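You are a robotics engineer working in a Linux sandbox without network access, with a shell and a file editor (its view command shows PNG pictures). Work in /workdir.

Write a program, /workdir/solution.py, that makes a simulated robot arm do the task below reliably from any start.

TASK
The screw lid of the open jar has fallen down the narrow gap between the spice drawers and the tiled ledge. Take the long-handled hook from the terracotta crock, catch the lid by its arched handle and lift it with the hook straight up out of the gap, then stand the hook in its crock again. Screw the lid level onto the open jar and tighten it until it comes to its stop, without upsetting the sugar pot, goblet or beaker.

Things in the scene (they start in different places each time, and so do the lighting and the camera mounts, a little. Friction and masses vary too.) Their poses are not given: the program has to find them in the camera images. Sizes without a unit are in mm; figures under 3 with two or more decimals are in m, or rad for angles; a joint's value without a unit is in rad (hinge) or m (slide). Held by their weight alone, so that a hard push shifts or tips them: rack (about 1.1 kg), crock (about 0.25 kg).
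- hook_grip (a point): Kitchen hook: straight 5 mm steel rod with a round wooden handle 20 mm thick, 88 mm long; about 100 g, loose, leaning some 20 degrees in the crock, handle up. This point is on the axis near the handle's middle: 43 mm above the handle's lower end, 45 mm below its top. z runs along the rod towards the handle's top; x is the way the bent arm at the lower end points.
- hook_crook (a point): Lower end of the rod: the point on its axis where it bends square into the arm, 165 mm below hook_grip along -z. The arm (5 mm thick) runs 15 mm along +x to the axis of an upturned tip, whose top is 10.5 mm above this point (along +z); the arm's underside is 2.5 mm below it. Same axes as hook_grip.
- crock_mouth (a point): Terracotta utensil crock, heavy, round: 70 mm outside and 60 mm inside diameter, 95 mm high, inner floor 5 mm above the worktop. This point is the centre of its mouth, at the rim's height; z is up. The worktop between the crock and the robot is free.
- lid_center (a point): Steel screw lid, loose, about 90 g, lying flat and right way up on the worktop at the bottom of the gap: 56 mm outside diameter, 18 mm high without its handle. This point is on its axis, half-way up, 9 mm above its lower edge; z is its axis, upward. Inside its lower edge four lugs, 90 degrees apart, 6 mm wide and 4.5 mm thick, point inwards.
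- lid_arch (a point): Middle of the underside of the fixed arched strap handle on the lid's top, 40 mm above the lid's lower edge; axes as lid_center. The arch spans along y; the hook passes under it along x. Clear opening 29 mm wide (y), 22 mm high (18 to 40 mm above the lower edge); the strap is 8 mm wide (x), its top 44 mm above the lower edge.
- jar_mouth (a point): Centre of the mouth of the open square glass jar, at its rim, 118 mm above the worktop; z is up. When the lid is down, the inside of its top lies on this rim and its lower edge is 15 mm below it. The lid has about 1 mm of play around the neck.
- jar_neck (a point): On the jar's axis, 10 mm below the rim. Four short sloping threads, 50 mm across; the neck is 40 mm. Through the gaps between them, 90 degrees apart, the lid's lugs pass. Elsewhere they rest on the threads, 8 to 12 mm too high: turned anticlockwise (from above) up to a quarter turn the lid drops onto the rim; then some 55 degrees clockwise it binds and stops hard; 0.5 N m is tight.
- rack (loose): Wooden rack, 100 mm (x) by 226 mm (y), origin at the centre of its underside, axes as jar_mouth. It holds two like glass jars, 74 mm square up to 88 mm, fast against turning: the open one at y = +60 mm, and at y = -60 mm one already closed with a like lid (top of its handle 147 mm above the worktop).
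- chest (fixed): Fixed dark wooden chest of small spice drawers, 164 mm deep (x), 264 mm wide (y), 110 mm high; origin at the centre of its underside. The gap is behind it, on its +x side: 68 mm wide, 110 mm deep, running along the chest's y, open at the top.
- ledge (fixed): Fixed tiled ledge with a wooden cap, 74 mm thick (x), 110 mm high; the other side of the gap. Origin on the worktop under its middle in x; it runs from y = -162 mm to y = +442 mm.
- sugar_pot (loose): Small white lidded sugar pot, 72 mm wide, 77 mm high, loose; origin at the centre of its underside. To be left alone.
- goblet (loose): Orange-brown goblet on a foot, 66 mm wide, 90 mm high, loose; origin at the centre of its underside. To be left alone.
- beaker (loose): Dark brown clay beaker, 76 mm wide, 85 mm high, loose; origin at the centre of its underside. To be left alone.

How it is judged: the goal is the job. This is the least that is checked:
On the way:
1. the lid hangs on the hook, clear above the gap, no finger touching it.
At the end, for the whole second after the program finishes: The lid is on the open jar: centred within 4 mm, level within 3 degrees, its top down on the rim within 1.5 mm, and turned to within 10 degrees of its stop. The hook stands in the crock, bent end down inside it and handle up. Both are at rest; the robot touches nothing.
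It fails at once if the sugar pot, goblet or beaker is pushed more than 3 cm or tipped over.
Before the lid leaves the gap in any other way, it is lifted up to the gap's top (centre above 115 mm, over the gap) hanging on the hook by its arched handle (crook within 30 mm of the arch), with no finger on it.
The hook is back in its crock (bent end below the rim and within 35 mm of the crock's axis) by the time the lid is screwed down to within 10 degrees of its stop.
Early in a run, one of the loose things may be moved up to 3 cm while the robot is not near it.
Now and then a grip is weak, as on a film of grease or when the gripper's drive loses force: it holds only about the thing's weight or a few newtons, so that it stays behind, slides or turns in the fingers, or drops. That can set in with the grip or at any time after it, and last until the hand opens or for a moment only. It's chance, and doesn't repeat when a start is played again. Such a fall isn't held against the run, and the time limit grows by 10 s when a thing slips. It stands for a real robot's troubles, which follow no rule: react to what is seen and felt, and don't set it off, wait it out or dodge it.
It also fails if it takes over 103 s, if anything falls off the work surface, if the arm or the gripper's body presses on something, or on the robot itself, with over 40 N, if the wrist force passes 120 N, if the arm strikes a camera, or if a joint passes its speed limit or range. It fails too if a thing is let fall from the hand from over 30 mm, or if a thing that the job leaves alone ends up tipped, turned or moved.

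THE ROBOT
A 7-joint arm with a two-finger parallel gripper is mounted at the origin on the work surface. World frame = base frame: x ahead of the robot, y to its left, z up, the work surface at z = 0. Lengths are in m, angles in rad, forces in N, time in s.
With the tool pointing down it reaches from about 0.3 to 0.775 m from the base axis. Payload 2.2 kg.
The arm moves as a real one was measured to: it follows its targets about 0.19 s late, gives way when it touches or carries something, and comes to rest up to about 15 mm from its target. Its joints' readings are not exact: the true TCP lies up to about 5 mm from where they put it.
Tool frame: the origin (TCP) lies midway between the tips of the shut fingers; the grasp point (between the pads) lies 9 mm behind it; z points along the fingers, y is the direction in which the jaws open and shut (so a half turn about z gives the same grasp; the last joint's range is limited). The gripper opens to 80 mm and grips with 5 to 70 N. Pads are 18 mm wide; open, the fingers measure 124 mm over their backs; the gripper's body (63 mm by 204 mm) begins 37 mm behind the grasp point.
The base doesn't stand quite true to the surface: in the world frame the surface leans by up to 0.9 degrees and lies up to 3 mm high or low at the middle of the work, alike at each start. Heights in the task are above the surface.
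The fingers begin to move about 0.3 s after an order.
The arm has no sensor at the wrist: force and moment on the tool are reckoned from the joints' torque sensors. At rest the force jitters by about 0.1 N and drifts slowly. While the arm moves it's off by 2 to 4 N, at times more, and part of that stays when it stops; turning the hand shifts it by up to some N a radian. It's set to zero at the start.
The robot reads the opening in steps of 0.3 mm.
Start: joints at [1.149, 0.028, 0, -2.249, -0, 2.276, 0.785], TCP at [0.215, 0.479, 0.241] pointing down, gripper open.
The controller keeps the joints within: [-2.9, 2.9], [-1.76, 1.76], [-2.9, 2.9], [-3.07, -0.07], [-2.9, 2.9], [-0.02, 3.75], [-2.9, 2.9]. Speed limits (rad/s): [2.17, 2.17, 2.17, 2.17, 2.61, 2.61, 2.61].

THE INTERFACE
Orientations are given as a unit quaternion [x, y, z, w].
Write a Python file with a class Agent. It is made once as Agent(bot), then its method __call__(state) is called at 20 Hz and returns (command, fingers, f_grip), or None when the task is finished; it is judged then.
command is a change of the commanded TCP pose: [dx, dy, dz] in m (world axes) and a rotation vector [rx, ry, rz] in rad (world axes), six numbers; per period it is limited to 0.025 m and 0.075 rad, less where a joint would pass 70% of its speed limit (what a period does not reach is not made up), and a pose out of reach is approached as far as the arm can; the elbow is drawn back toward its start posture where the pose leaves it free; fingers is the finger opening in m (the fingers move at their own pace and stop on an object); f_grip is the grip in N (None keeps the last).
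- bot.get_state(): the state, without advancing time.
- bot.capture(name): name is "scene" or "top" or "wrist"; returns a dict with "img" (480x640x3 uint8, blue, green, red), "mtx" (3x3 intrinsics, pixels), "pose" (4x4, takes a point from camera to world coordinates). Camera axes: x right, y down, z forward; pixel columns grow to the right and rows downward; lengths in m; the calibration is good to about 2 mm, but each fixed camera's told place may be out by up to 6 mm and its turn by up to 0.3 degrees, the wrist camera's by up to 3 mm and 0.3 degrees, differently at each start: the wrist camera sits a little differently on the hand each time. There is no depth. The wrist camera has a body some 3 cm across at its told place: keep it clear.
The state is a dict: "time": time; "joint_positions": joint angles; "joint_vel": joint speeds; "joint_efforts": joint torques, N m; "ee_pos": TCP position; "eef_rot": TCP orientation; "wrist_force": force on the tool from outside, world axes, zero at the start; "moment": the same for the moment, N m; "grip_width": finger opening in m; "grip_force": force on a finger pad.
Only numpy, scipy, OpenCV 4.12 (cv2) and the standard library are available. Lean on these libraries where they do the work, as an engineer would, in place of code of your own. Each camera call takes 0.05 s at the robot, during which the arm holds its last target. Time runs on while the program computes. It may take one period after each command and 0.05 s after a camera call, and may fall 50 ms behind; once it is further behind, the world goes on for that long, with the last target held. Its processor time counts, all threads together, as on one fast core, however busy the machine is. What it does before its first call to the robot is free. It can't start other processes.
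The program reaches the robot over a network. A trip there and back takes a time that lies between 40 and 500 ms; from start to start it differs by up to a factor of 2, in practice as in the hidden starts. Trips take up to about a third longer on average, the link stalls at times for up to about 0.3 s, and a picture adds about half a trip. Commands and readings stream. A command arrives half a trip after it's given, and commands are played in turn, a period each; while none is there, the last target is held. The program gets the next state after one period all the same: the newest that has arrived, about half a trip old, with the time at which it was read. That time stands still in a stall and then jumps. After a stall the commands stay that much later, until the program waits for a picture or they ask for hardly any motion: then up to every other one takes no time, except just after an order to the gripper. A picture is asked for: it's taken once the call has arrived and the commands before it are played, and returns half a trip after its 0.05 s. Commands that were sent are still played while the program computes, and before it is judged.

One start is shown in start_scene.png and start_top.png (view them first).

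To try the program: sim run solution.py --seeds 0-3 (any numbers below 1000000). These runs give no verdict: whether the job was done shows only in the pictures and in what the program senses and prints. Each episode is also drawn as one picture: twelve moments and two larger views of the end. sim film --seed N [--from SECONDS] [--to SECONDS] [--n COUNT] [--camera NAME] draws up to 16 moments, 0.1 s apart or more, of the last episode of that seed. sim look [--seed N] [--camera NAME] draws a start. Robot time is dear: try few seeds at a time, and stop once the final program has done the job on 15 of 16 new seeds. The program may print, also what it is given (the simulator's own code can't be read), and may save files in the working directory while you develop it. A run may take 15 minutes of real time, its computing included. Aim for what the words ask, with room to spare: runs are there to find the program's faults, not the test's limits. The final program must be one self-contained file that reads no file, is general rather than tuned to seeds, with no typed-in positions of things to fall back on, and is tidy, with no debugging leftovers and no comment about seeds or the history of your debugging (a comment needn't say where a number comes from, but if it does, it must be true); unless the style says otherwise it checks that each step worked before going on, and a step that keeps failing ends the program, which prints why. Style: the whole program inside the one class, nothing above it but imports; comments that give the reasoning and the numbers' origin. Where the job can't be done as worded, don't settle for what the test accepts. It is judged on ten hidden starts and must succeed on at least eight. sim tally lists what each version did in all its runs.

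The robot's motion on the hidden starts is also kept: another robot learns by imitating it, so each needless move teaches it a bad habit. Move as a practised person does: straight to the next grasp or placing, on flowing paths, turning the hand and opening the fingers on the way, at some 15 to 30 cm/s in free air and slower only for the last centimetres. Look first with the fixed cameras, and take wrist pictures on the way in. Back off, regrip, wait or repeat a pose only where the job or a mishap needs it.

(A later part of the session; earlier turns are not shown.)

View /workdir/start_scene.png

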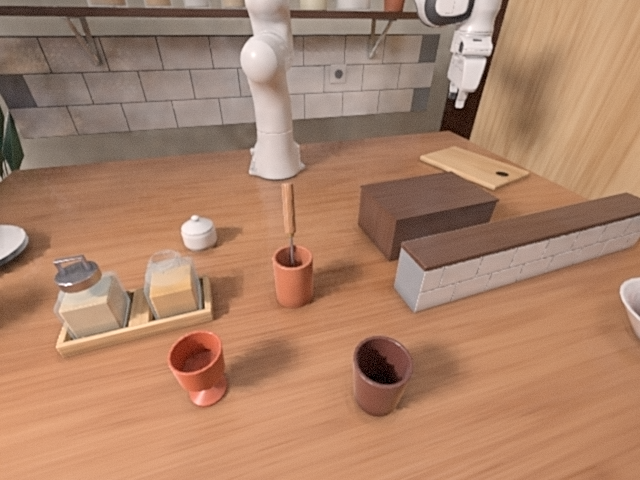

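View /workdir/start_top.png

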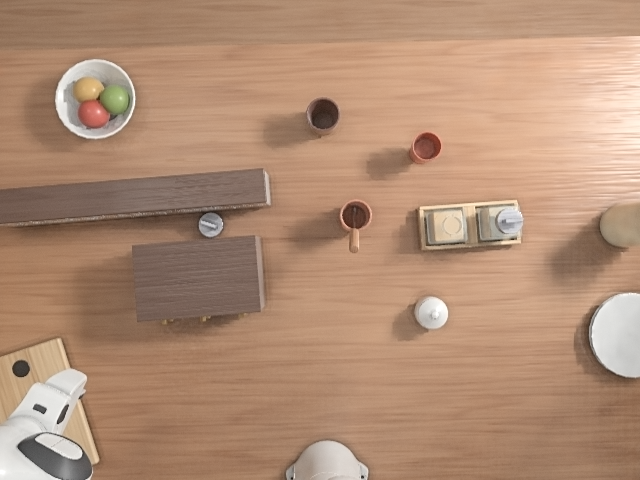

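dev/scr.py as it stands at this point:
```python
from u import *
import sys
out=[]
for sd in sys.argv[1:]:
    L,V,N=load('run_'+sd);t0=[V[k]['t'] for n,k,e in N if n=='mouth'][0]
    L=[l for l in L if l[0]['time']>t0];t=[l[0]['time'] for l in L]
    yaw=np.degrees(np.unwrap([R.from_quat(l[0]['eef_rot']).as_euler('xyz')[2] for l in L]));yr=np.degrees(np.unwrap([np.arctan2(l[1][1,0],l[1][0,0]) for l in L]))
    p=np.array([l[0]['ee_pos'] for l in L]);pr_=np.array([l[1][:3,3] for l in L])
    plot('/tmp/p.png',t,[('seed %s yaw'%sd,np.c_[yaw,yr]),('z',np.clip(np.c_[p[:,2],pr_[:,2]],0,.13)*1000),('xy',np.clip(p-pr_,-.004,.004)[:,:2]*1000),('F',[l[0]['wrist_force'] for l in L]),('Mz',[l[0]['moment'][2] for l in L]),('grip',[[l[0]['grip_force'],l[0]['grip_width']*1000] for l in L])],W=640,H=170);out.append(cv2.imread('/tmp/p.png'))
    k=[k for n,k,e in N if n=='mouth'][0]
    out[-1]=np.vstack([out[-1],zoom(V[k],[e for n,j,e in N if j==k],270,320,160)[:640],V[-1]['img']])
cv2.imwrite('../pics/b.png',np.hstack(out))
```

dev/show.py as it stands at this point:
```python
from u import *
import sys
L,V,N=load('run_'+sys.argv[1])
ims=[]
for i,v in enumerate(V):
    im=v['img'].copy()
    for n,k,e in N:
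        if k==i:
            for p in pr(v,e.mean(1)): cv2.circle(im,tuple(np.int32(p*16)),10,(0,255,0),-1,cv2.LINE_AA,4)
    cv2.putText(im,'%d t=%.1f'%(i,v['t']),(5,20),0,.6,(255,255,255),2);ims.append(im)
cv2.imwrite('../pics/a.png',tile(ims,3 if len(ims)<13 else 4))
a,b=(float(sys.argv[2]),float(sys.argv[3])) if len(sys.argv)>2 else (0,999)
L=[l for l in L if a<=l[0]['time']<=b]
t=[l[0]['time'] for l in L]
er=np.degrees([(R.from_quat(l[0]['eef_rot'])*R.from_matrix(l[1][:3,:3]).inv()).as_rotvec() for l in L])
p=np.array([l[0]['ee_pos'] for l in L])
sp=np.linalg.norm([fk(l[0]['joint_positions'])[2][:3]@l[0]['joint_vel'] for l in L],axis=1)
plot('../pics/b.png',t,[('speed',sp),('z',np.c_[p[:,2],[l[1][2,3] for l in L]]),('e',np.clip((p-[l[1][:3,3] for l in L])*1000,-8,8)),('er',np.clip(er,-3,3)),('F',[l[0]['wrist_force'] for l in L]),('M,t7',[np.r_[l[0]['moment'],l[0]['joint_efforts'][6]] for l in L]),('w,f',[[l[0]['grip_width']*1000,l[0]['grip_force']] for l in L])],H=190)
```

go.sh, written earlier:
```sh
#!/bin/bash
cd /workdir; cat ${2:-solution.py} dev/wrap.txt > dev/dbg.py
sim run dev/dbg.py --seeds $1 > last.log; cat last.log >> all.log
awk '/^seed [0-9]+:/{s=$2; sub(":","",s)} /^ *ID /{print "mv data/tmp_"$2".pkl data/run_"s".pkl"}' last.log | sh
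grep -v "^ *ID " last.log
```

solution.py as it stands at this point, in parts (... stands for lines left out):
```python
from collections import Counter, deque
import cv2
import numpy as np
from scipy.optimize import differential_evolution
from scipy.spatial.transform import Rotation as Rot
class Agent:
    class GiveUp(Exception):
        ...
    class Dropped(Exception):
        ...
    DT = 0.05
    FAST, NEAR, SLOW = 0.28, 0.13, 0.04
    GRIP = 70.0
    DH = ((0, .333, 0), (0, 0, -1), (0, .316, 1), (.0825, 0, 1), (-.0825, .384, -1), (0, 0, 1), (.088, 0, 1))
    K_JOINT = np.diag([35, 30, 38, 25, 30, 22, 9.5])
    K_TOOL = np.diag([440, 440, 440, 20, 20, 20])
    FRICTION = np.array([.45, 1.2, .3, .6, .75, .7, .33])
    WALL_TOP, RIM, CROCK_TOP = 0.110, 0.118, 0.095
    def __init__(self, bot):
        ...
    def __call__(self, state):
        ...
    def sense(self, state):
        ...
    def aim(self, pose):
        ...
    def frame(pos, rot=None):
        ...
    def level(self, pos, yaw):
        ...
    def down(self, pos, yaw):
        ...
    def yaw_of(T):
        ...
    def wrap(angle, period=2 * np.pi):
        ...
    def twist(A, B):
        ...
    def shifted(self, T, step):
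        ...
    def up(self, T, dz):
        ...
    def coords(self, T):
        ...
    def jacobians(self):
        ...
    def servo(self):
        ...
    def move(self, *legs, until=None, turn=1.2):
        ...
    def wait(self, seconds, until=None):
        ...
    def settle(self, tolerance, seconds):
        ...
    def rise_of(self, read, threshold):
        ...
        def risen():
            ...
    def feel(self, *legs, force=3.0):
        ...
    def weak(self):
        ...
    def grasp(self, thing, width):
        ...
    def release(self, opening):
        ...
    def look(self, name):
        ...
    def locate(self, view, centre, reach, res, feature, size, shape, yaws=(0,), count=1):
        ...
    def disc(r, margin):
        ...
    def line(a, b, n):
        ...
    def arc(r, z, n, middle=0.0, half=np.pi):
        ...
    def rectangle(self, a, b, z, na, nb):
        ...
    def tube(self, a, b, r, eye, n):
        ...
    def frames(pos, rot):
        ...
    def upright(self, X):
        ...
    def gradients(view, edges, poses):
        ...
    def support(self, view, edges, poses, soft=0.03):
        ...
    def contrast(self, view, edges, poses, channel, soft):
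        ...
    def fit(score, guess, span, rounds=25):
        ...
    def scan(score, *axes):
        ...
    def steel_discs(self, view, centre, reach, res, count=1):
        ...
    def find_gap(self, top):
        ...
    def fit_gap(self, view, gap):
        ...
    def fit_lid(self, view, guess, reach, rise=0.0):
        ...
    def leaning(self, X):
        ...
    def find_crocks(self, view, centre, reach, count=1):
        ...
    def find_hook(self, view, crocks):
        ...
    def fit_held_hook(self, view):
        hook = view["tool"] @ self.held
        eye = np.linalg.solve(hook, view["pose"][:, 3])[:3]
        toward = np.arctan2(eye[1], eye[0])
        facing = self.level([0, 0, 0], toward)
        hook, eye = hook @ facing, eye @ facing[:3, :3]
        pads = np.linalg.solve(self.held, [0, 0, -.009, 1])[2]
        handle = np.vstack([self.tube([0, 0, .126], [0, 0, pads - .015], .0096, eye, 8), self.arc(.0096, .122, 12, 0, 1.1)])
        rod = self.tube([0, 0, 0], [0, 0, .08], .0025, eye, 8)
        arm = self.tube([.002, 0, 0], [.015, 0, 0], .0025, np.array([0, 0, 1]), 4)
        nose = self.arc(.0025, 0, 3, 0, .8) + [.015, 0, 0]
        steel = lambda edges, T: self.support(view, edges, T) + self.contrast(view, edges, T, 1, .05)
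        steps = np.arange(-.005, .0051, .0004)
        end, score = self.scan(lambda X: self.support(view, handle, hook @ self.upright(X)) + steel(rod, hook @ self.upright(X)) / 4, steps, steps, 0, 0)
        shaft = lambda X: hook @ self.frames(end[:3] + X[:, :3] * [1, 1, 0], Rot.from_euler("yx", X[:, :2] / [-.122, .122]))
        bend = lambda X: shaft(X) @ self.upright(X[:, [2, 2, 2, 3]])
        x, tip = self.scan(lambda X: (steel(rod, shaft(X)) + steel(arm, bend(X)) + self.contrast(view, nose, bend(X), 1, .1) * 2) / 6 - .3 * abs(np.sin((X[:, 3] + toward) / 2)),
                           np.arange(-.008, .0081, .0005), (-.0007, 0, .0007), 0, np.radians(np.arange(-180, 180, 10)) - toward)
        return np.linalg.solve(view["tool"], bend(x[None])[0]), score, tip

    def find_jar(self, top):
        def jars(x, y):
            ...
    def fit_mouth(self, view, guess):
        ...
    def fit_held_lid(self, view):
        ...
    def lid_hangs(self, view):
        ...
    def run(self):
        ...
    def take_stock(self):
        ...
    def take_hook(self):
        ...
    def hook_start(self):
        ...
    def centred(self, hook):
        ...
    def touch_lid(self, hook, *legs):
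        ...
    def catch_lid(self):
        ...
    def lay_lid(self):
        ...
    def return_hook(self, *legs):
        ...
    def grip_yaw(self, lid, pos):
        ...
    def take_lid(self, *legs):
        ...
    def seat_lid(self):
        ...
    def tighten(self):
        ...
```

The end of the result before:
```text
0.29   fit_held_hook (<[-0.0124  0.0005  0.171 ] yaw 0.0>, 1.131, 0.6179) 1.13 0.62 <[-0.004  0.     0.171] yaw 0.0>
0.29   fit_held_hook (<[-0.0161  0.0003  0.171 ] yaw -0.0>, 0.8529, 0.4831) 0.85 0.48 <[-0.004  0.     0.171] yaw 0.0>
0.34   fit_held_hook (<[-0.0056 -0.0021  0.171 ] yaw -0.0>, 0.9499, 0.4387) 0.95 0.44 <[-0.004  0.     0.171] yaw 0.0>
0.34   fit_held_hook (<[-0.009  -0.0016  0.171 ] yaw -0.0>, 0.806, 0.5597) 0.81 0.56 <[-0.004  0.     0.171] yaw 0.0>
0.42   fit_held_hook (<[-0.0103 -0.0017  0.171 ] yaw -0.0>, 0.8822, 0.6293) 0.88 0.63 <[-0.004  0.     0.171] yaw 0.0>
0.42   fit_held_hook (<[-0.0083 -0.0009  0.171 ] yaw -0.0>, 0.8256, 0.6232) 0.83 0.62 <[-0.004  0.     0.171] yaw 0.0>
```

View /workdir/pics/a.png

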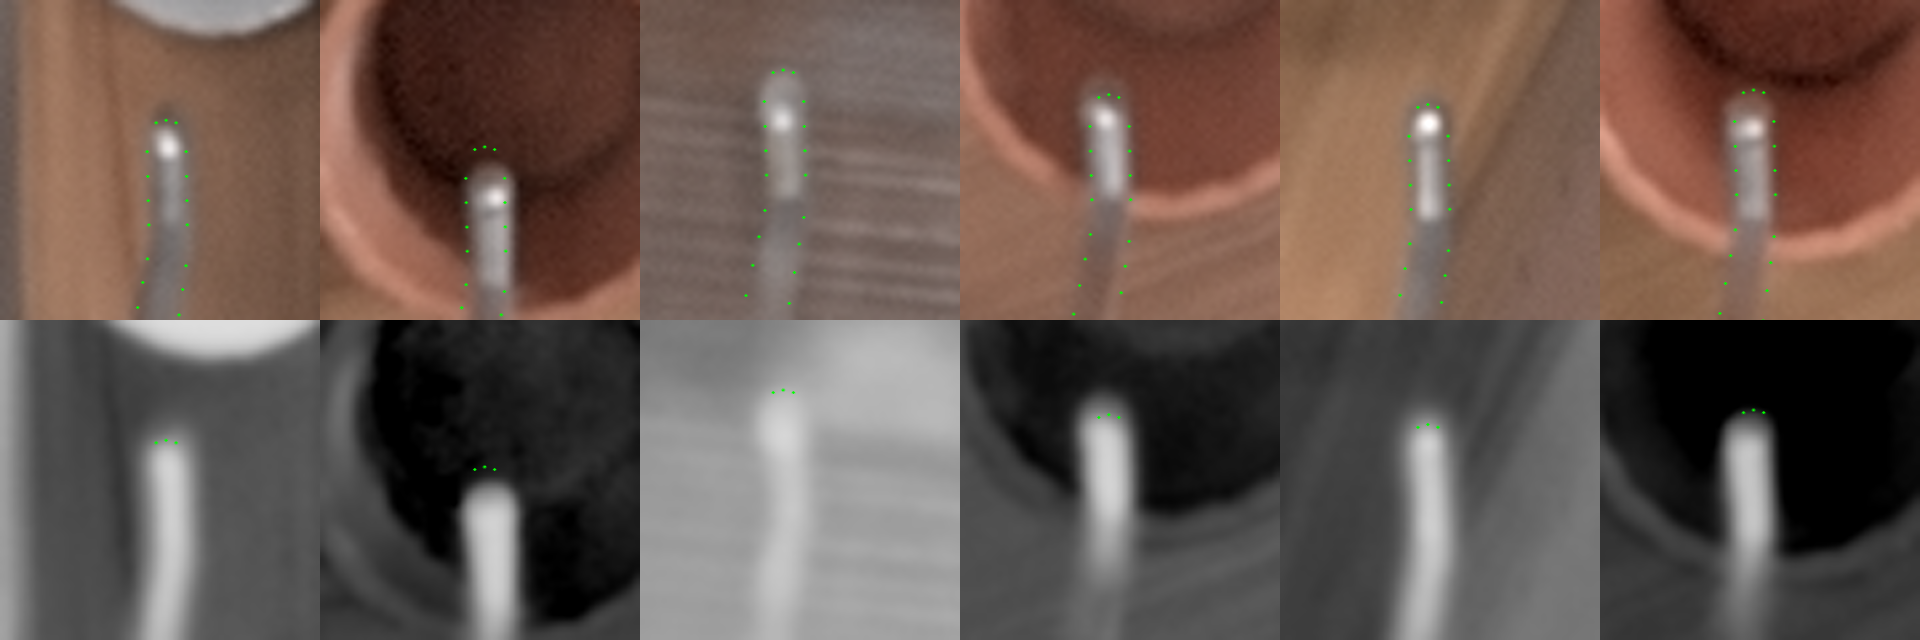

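```bash
cd /workdir; sed -i 's/nose = self.arc(.0025, 0, 3, 0, .8)/nose = self.arc(.0025, .004, 3, 0, .8)/' solution.py; sed -i "s/n=='mouth'/n=='fit_mouth'/g" dev/scr.py; ./go.sh 3-5; cd dev; python3 scr.py 3 4 5
```

View /workdir/pics/b.png

```text
seed 3: ran (38.53 s, 0.6 s of it while the program computed)
  peaks (forces smoothed over 0.04 s; joint_speed as a share of its limit): {'wrist_N': 14.98, 'joint_speed': 0.54}
  printed:
    0.35   find_gap (<[0.5491 0.238  0.    ] yaw 1.0>, [0.554 0.186 0.   ]) L0.34 0.5 0.36 0.26 0.26 0.46 
    0.35   fit_lid <[0.5532 0.1866 0.    ] yaw 5.4> L0.34 0.72 0.79 0.8 
    0.35   find_crocks ([ 0.7073 -0.2031  0.    ], [ 0.5981 -0.032  -0.    ]) L0.37 0.71 0.65 0.33 
    0.35   find_hook [ 0.5991 -0.0316 -0.      2.8725  0.4383] 0.2 0.6 0.59 
    3.21   find_crocks ([ 0.6004 -0.0284 -0.    ]) L0.30 0.62 
    3.21   find_hook [ 0.6014 -0.0292 -0.      2.8497  0.4531] 0.61 0.61 
    5.09 grasp -> True 
    5.09 take_hook -> catch_lid 
    7.77   fit_held_hook (<[-0.0034 -0.0011  0.1707] yaw -0.2>, 0.9326, 0.5006) 0.93 0.5 <[-0.0013 -0.0006  0.1707] yaw -0.2>
    7.77   fit_lid <[0.5585 0.1865 0.    ] yaw 4.4> L0.44 0.61 0.81 0.81 
    7.77   fit_gap <[0.5538 0.2381 0.    ] yaw 1.0> 0.29 
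    9.80 feel -> True <[0.5328 0.185  0.0186] yaw 4.5>
    10.35 touch_lid -> -0.00194 
    13.19   lid_hangs True L0.44 L0.20 
    13.19 catch_lid -> lay_lid 
    15.14 feel -> True <[0.4396 0.1773 0.1281] yaw 17.3>
    15.98 touch_lid -> -0.00242 
    15.98 lay_lid -> return_hook 
    18.45   lid_hangs False L0.07 L0.07 
    18.45   find_crocks ([ 0.6003 -0.0354  0.    ]) L0.32 0.65 
    20.66 feel -> False <[ 0.6072 -0.0311  0.0072] yaw -2.7>
    21.21 return_hook -> take_lid 
    23.38   find_crocks ([ 0.5946 -0.0295 -0.    ]) L0.23 0.7 
    23.38   find_hook [ 0.5946 -0.0305  0.      3.1051  0.4081] 0.6 0.6 
    23.38   find_jar <[ 0.5284 -0.2807  0.118 ] yaw 15.7> L0.54 0.69 
    23.38   fit_lid <[0.445  0.1825 0.1076] yaw 18.8> L0.37 0.5 0.65 0.69 
    25.27 grasp -> True 
    25.27 take_lid -> seat_lid 
    28.54   fit_mouth [ 0.5281 -0.2772  0.1175] L0.69 0.64 
    28.54   fit_held_lid <[0.0011 0.0009 0.0046] yaw 0.1> 0.64 <[ 0.0004 -0.      0.0069] yaw 0.1>
    32.13 feel -> True <[ 0.5287 -0.2774  0.1024] yaw -21.3>
    32.13 seat_lid -> tighten 
    37.04   fit_lid <[ 0.5335 -0.278   0.1022] yaw 98.9> L0.34 0.39 0.69 0.7 
    37.04 tighten -> None final [ 0.0053 -0.0008 -0.0004] rel -6.8
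seed 4: ran (18.11 s, 0.57 s of it while the program computed)
  peaks (forces smoothed over 0.04 s; joint_speed as a share of its limit): {'wrist_N': 4.26, 'joint_speed': 0.52}
  printed:
    0.43   find_gap (<[0.582  0.2441 0.    ] yaw -7.0>, [0.587 0.252 0.   ]) L0.38 0.57 0.31 0.26 0.25 0.51 
    0.43   fit_lid <[ 0.5875  0.253  -0.    ] yaw 167.0> L0.38 0.69 0.76 0.76 
    0.43   find_crocks ([ 0.7117 -0.2319  0.    ], [ 0.6345 -0.0068 -0.    ]) L0.34 0.67 0.63 0.33 
    0.43   find_hook [ 0.6354 -0.0059 -0.      3.3154  0.4238] 0.32 0.55 0.59 
    3.44   find_crocks ([ 0.6427 -0.0072  0.    ]) L0.25 0.56 
    3.44   find_hook [ 0.6437 -0.007  -0.      3.3131  0.4309] 0.55 0.54 
    5.47 grasp -> True 
    5.47 take_hook -> catch_lid 
    8.32   fit_held_hook (<[-0.0019  0.0008  0.1707] yaw -0.1>, 0.8442, 0.4575) 0.84 0.46 <[0.0001 0.0005 0.1707] yaw -0.1>
    8.32   fit_lid <[ 0.5983  0.2504 -0.    ] yaw 170.9> L0.47 0.64 0.8 0.82 
    8.32   fit_gap <[0.5935 0.2427 0.    ] yaw -4.7> 0.28 
    9.23 feel -> True <[0.5823 0.2547 0.0973] yaw -10.2>
    10.08 touch_lid -> 0.07678 
    11.43 catch_lid -> return_hook 
    13.02   lid_hangs False L0.06 L0.09 
    13.02   find_crocks ([ 0.6421 -0.0129 -0.    ]) L0.27 0.64 
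    15.22 feel -> False <[ 0.6496 -0.0103  0.0076] yaw -0.5>
    15.77 return_hook -> take_hook 
    16.71   find_crocks ([ 0.6404 -0.0055  0.    ]) L0.24 0.62 
    16.71   find_hook None 0.38 0.34 
    16.71 take_hook -> take_stock 
    Giving up: dropped
seed 5: ran (40.75 s, 0.57 s of it while the program computed)
  peaks (forces smoothed over 0.04 s; joint_speed as a share of its limit): {'wrist_N': 15.05, 'joint_speed': 0.48}
  printed:
    0.38   find_gap (<[0.5847 0.2781 0.    ] yaw -3.0>, [0.584 0.342 0.   ]) L0.37 0.57 0.33 0.39 0.31 0.61 
    0.38   fit_lid <[ 0.5834  0.3427 -0.    ] yaw 131.2> L0.37 0.67 0.84 0.84 
    0.38   find_crocks ([ 0.7434 -0.246   0.    ], [ 0.5996 -0.0412 -0.    ], [ 0.7855 -0.0264  0.    ]) L0.42 0.76 0.76 0.79 
    0.38   find_hook [ 0.6006 -0.0404 -0.      2.4868  0.4158] 0.21 0.57 0.22 0.6 
    3.28   find_crocks ([ 0.6091 -0.0437 -0.    ]) L0.39 0.62 
    3.28   find_hook [ 0.6089 -0.0429 -0.      2.5251  0.4212] 0.73 0.71 
    5.31 grasp -> True 
    5.31 take_hook -> catch_lid 
    8.54   fit_held_hook (<[0.0031 0.0013 0.1701] yaw 0.0>, 0.9354, 0.5923) 0.94 0.59 <[-0.      0.0005  0.1701] yaw 0.0>
    8.54   fit_lid <[ 0.5914  0.338  -0.    ] yaw 130.3> L0.47 0.7 0.87 0.88 
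    8.54   fit_gap <[0.5899 0.2778 0.    ] yaw -2.5> 0.49 
    10.56 feel -> True <[0.5749 0.3573 0.0203] yaw -49.8>
    11.16 touch_lid -> -0.0002441 
    13.93   lid_hangs True L0.44 L0.21 
    13.93 catch_lid -> lay_lid 
    16.18 feel -> True <[0.4715 0.2289 0.1292] yaw -3.9>
    17.03 touch_lid -> -0.001334 
    17.03 lay_lid -> return_hook 
    19.74   lid_hangs False L0.08 L0.10 
    19.74   find_crocks ([ 0.6092 -0.0496 -0.    ]) L0.43 0.72 
    21.94 feel -> False <[ 0.6155 -0.047   0.008 ] yaw -4.0>
    22.49 return_hook -> take_lid 
    24.78   find_crocks ([ 0.6019 -0.0404 -0.    ]) L0.39 0.77 
    24.78   find_hook [ 0.6009 -0.0403 -0.      3.1511  0.4622] 0.71 0.67 
    24.78   find_jar <[ 0.4827 -0.2207  0.118 ] yaw 11.3> L0.40 0.77 
    24.78   fit_lid <[0.4787 0.2269 0.1087] yaw 174.2> L0.44 0.56 0.71 0.72 
    26.77 grasp -> True 
    26.77 take_lid -> seat_lid 
    29.99   fit_mouth [ 0.4872 -0.2264  0.115 ] L0.41 0.43 
    29.99   fit_held_lid <[-0.0016  0.001   0.007 ] yaw -179.8> 0.59 <[ 0.0004 -0.0004  0.0066] yaw -179.8>
    33.74 feel -> True <[ 0.488  -0.2266  0.1001] yaw 154.4>
    33.74 seat_lid -> tighten 
    39.33   fit_lid <[ 0.4908 -0.2308  0.1012] yaw 94.4> L0.45 0.41 0.71 0.73 
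    39.33 tighten -> None final [ 0.0037 -0.0044  0.0012] rel -6.9
seed 3 drawn, picture: /workdir/pics/film_49_3.png
seed 4 drawn, picture: /workdir/pics/film_49_4.png
seed 5 drawn, picture: /workdir/pics/film_49_5.png
3 run
Traceback (most recent call last):
  File "/workdir/dev/scr.py", line 5, in <module>
    L,V,N=load('run_'+sd);t0=[V[k]['t'] for n,k,e in N if n=='fit_mouth'][0]
                             ~~~~~~~~~~~~~~~~~~~~~~~~~~~~~~~~~~~~~~~~~~~~^^^
IndexError: list index out of range
```

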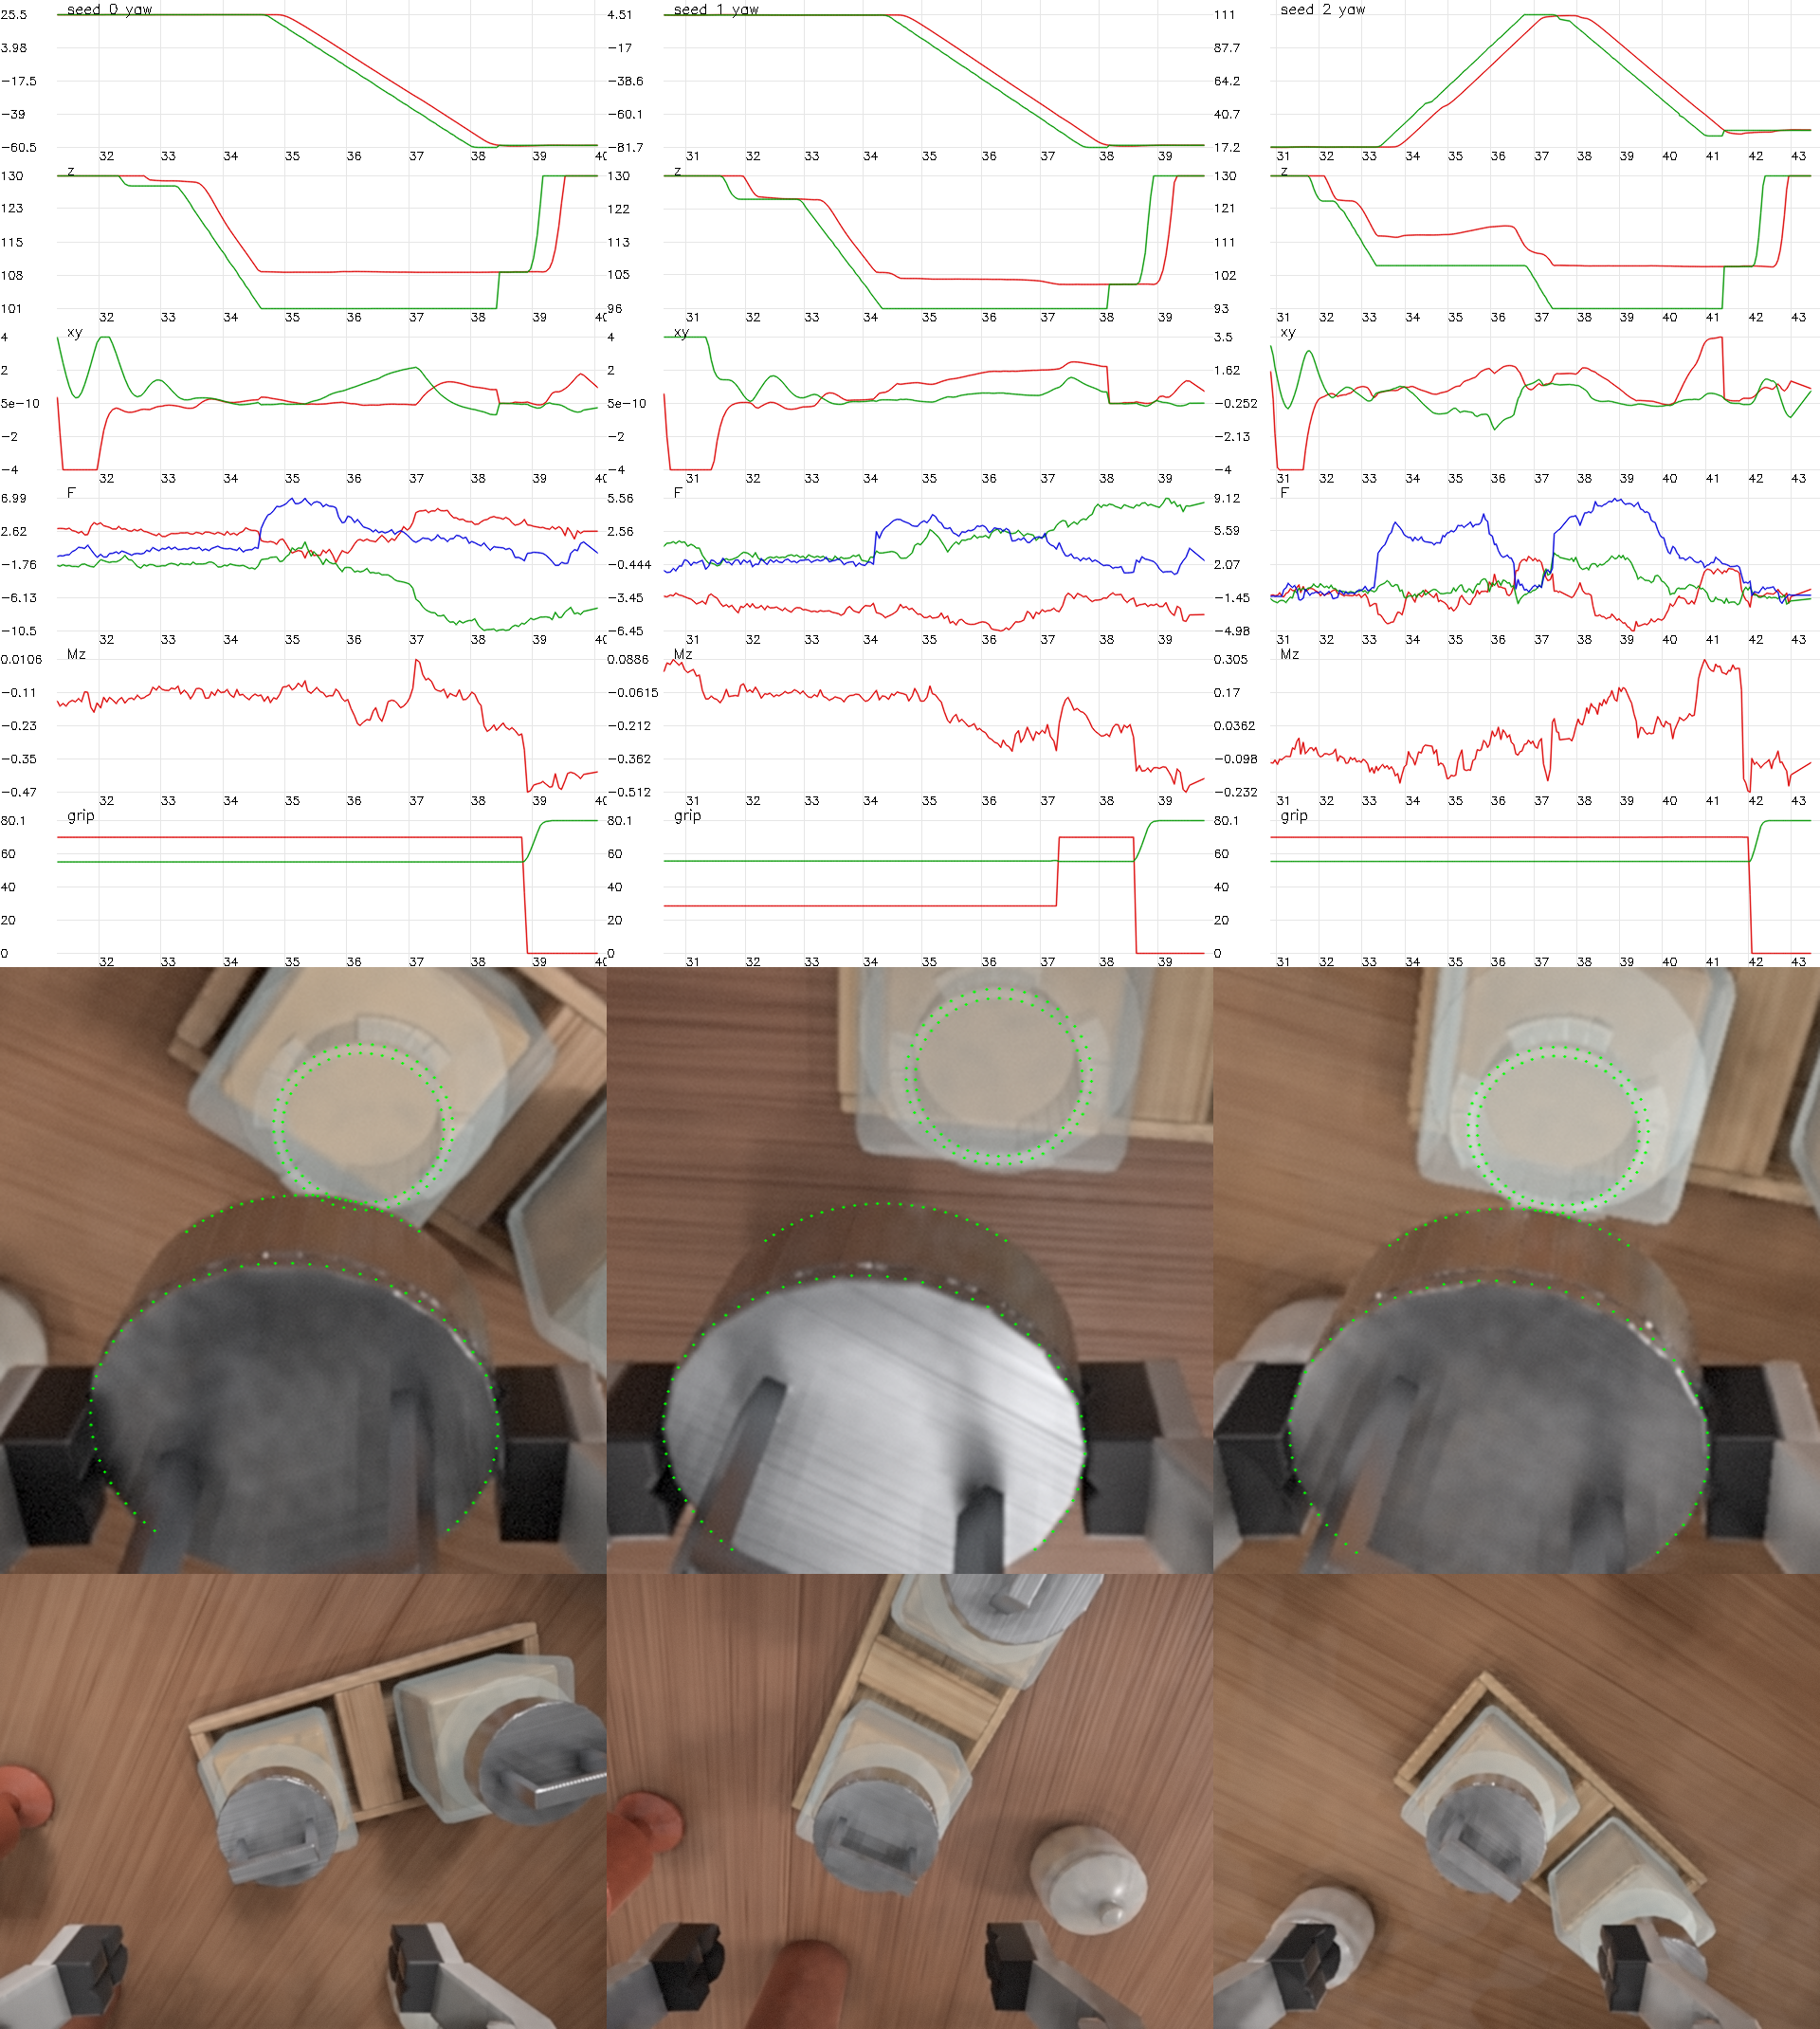

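```bash
cd /workdir/dev; python3 show.py 4 5 17; cp ../pics/b.png ../pics/c.png; python3 scr.py 3 5
```

View /workdir/pics/b.png

View /workdir/pics/a.png

View /workdir/pics/c.png

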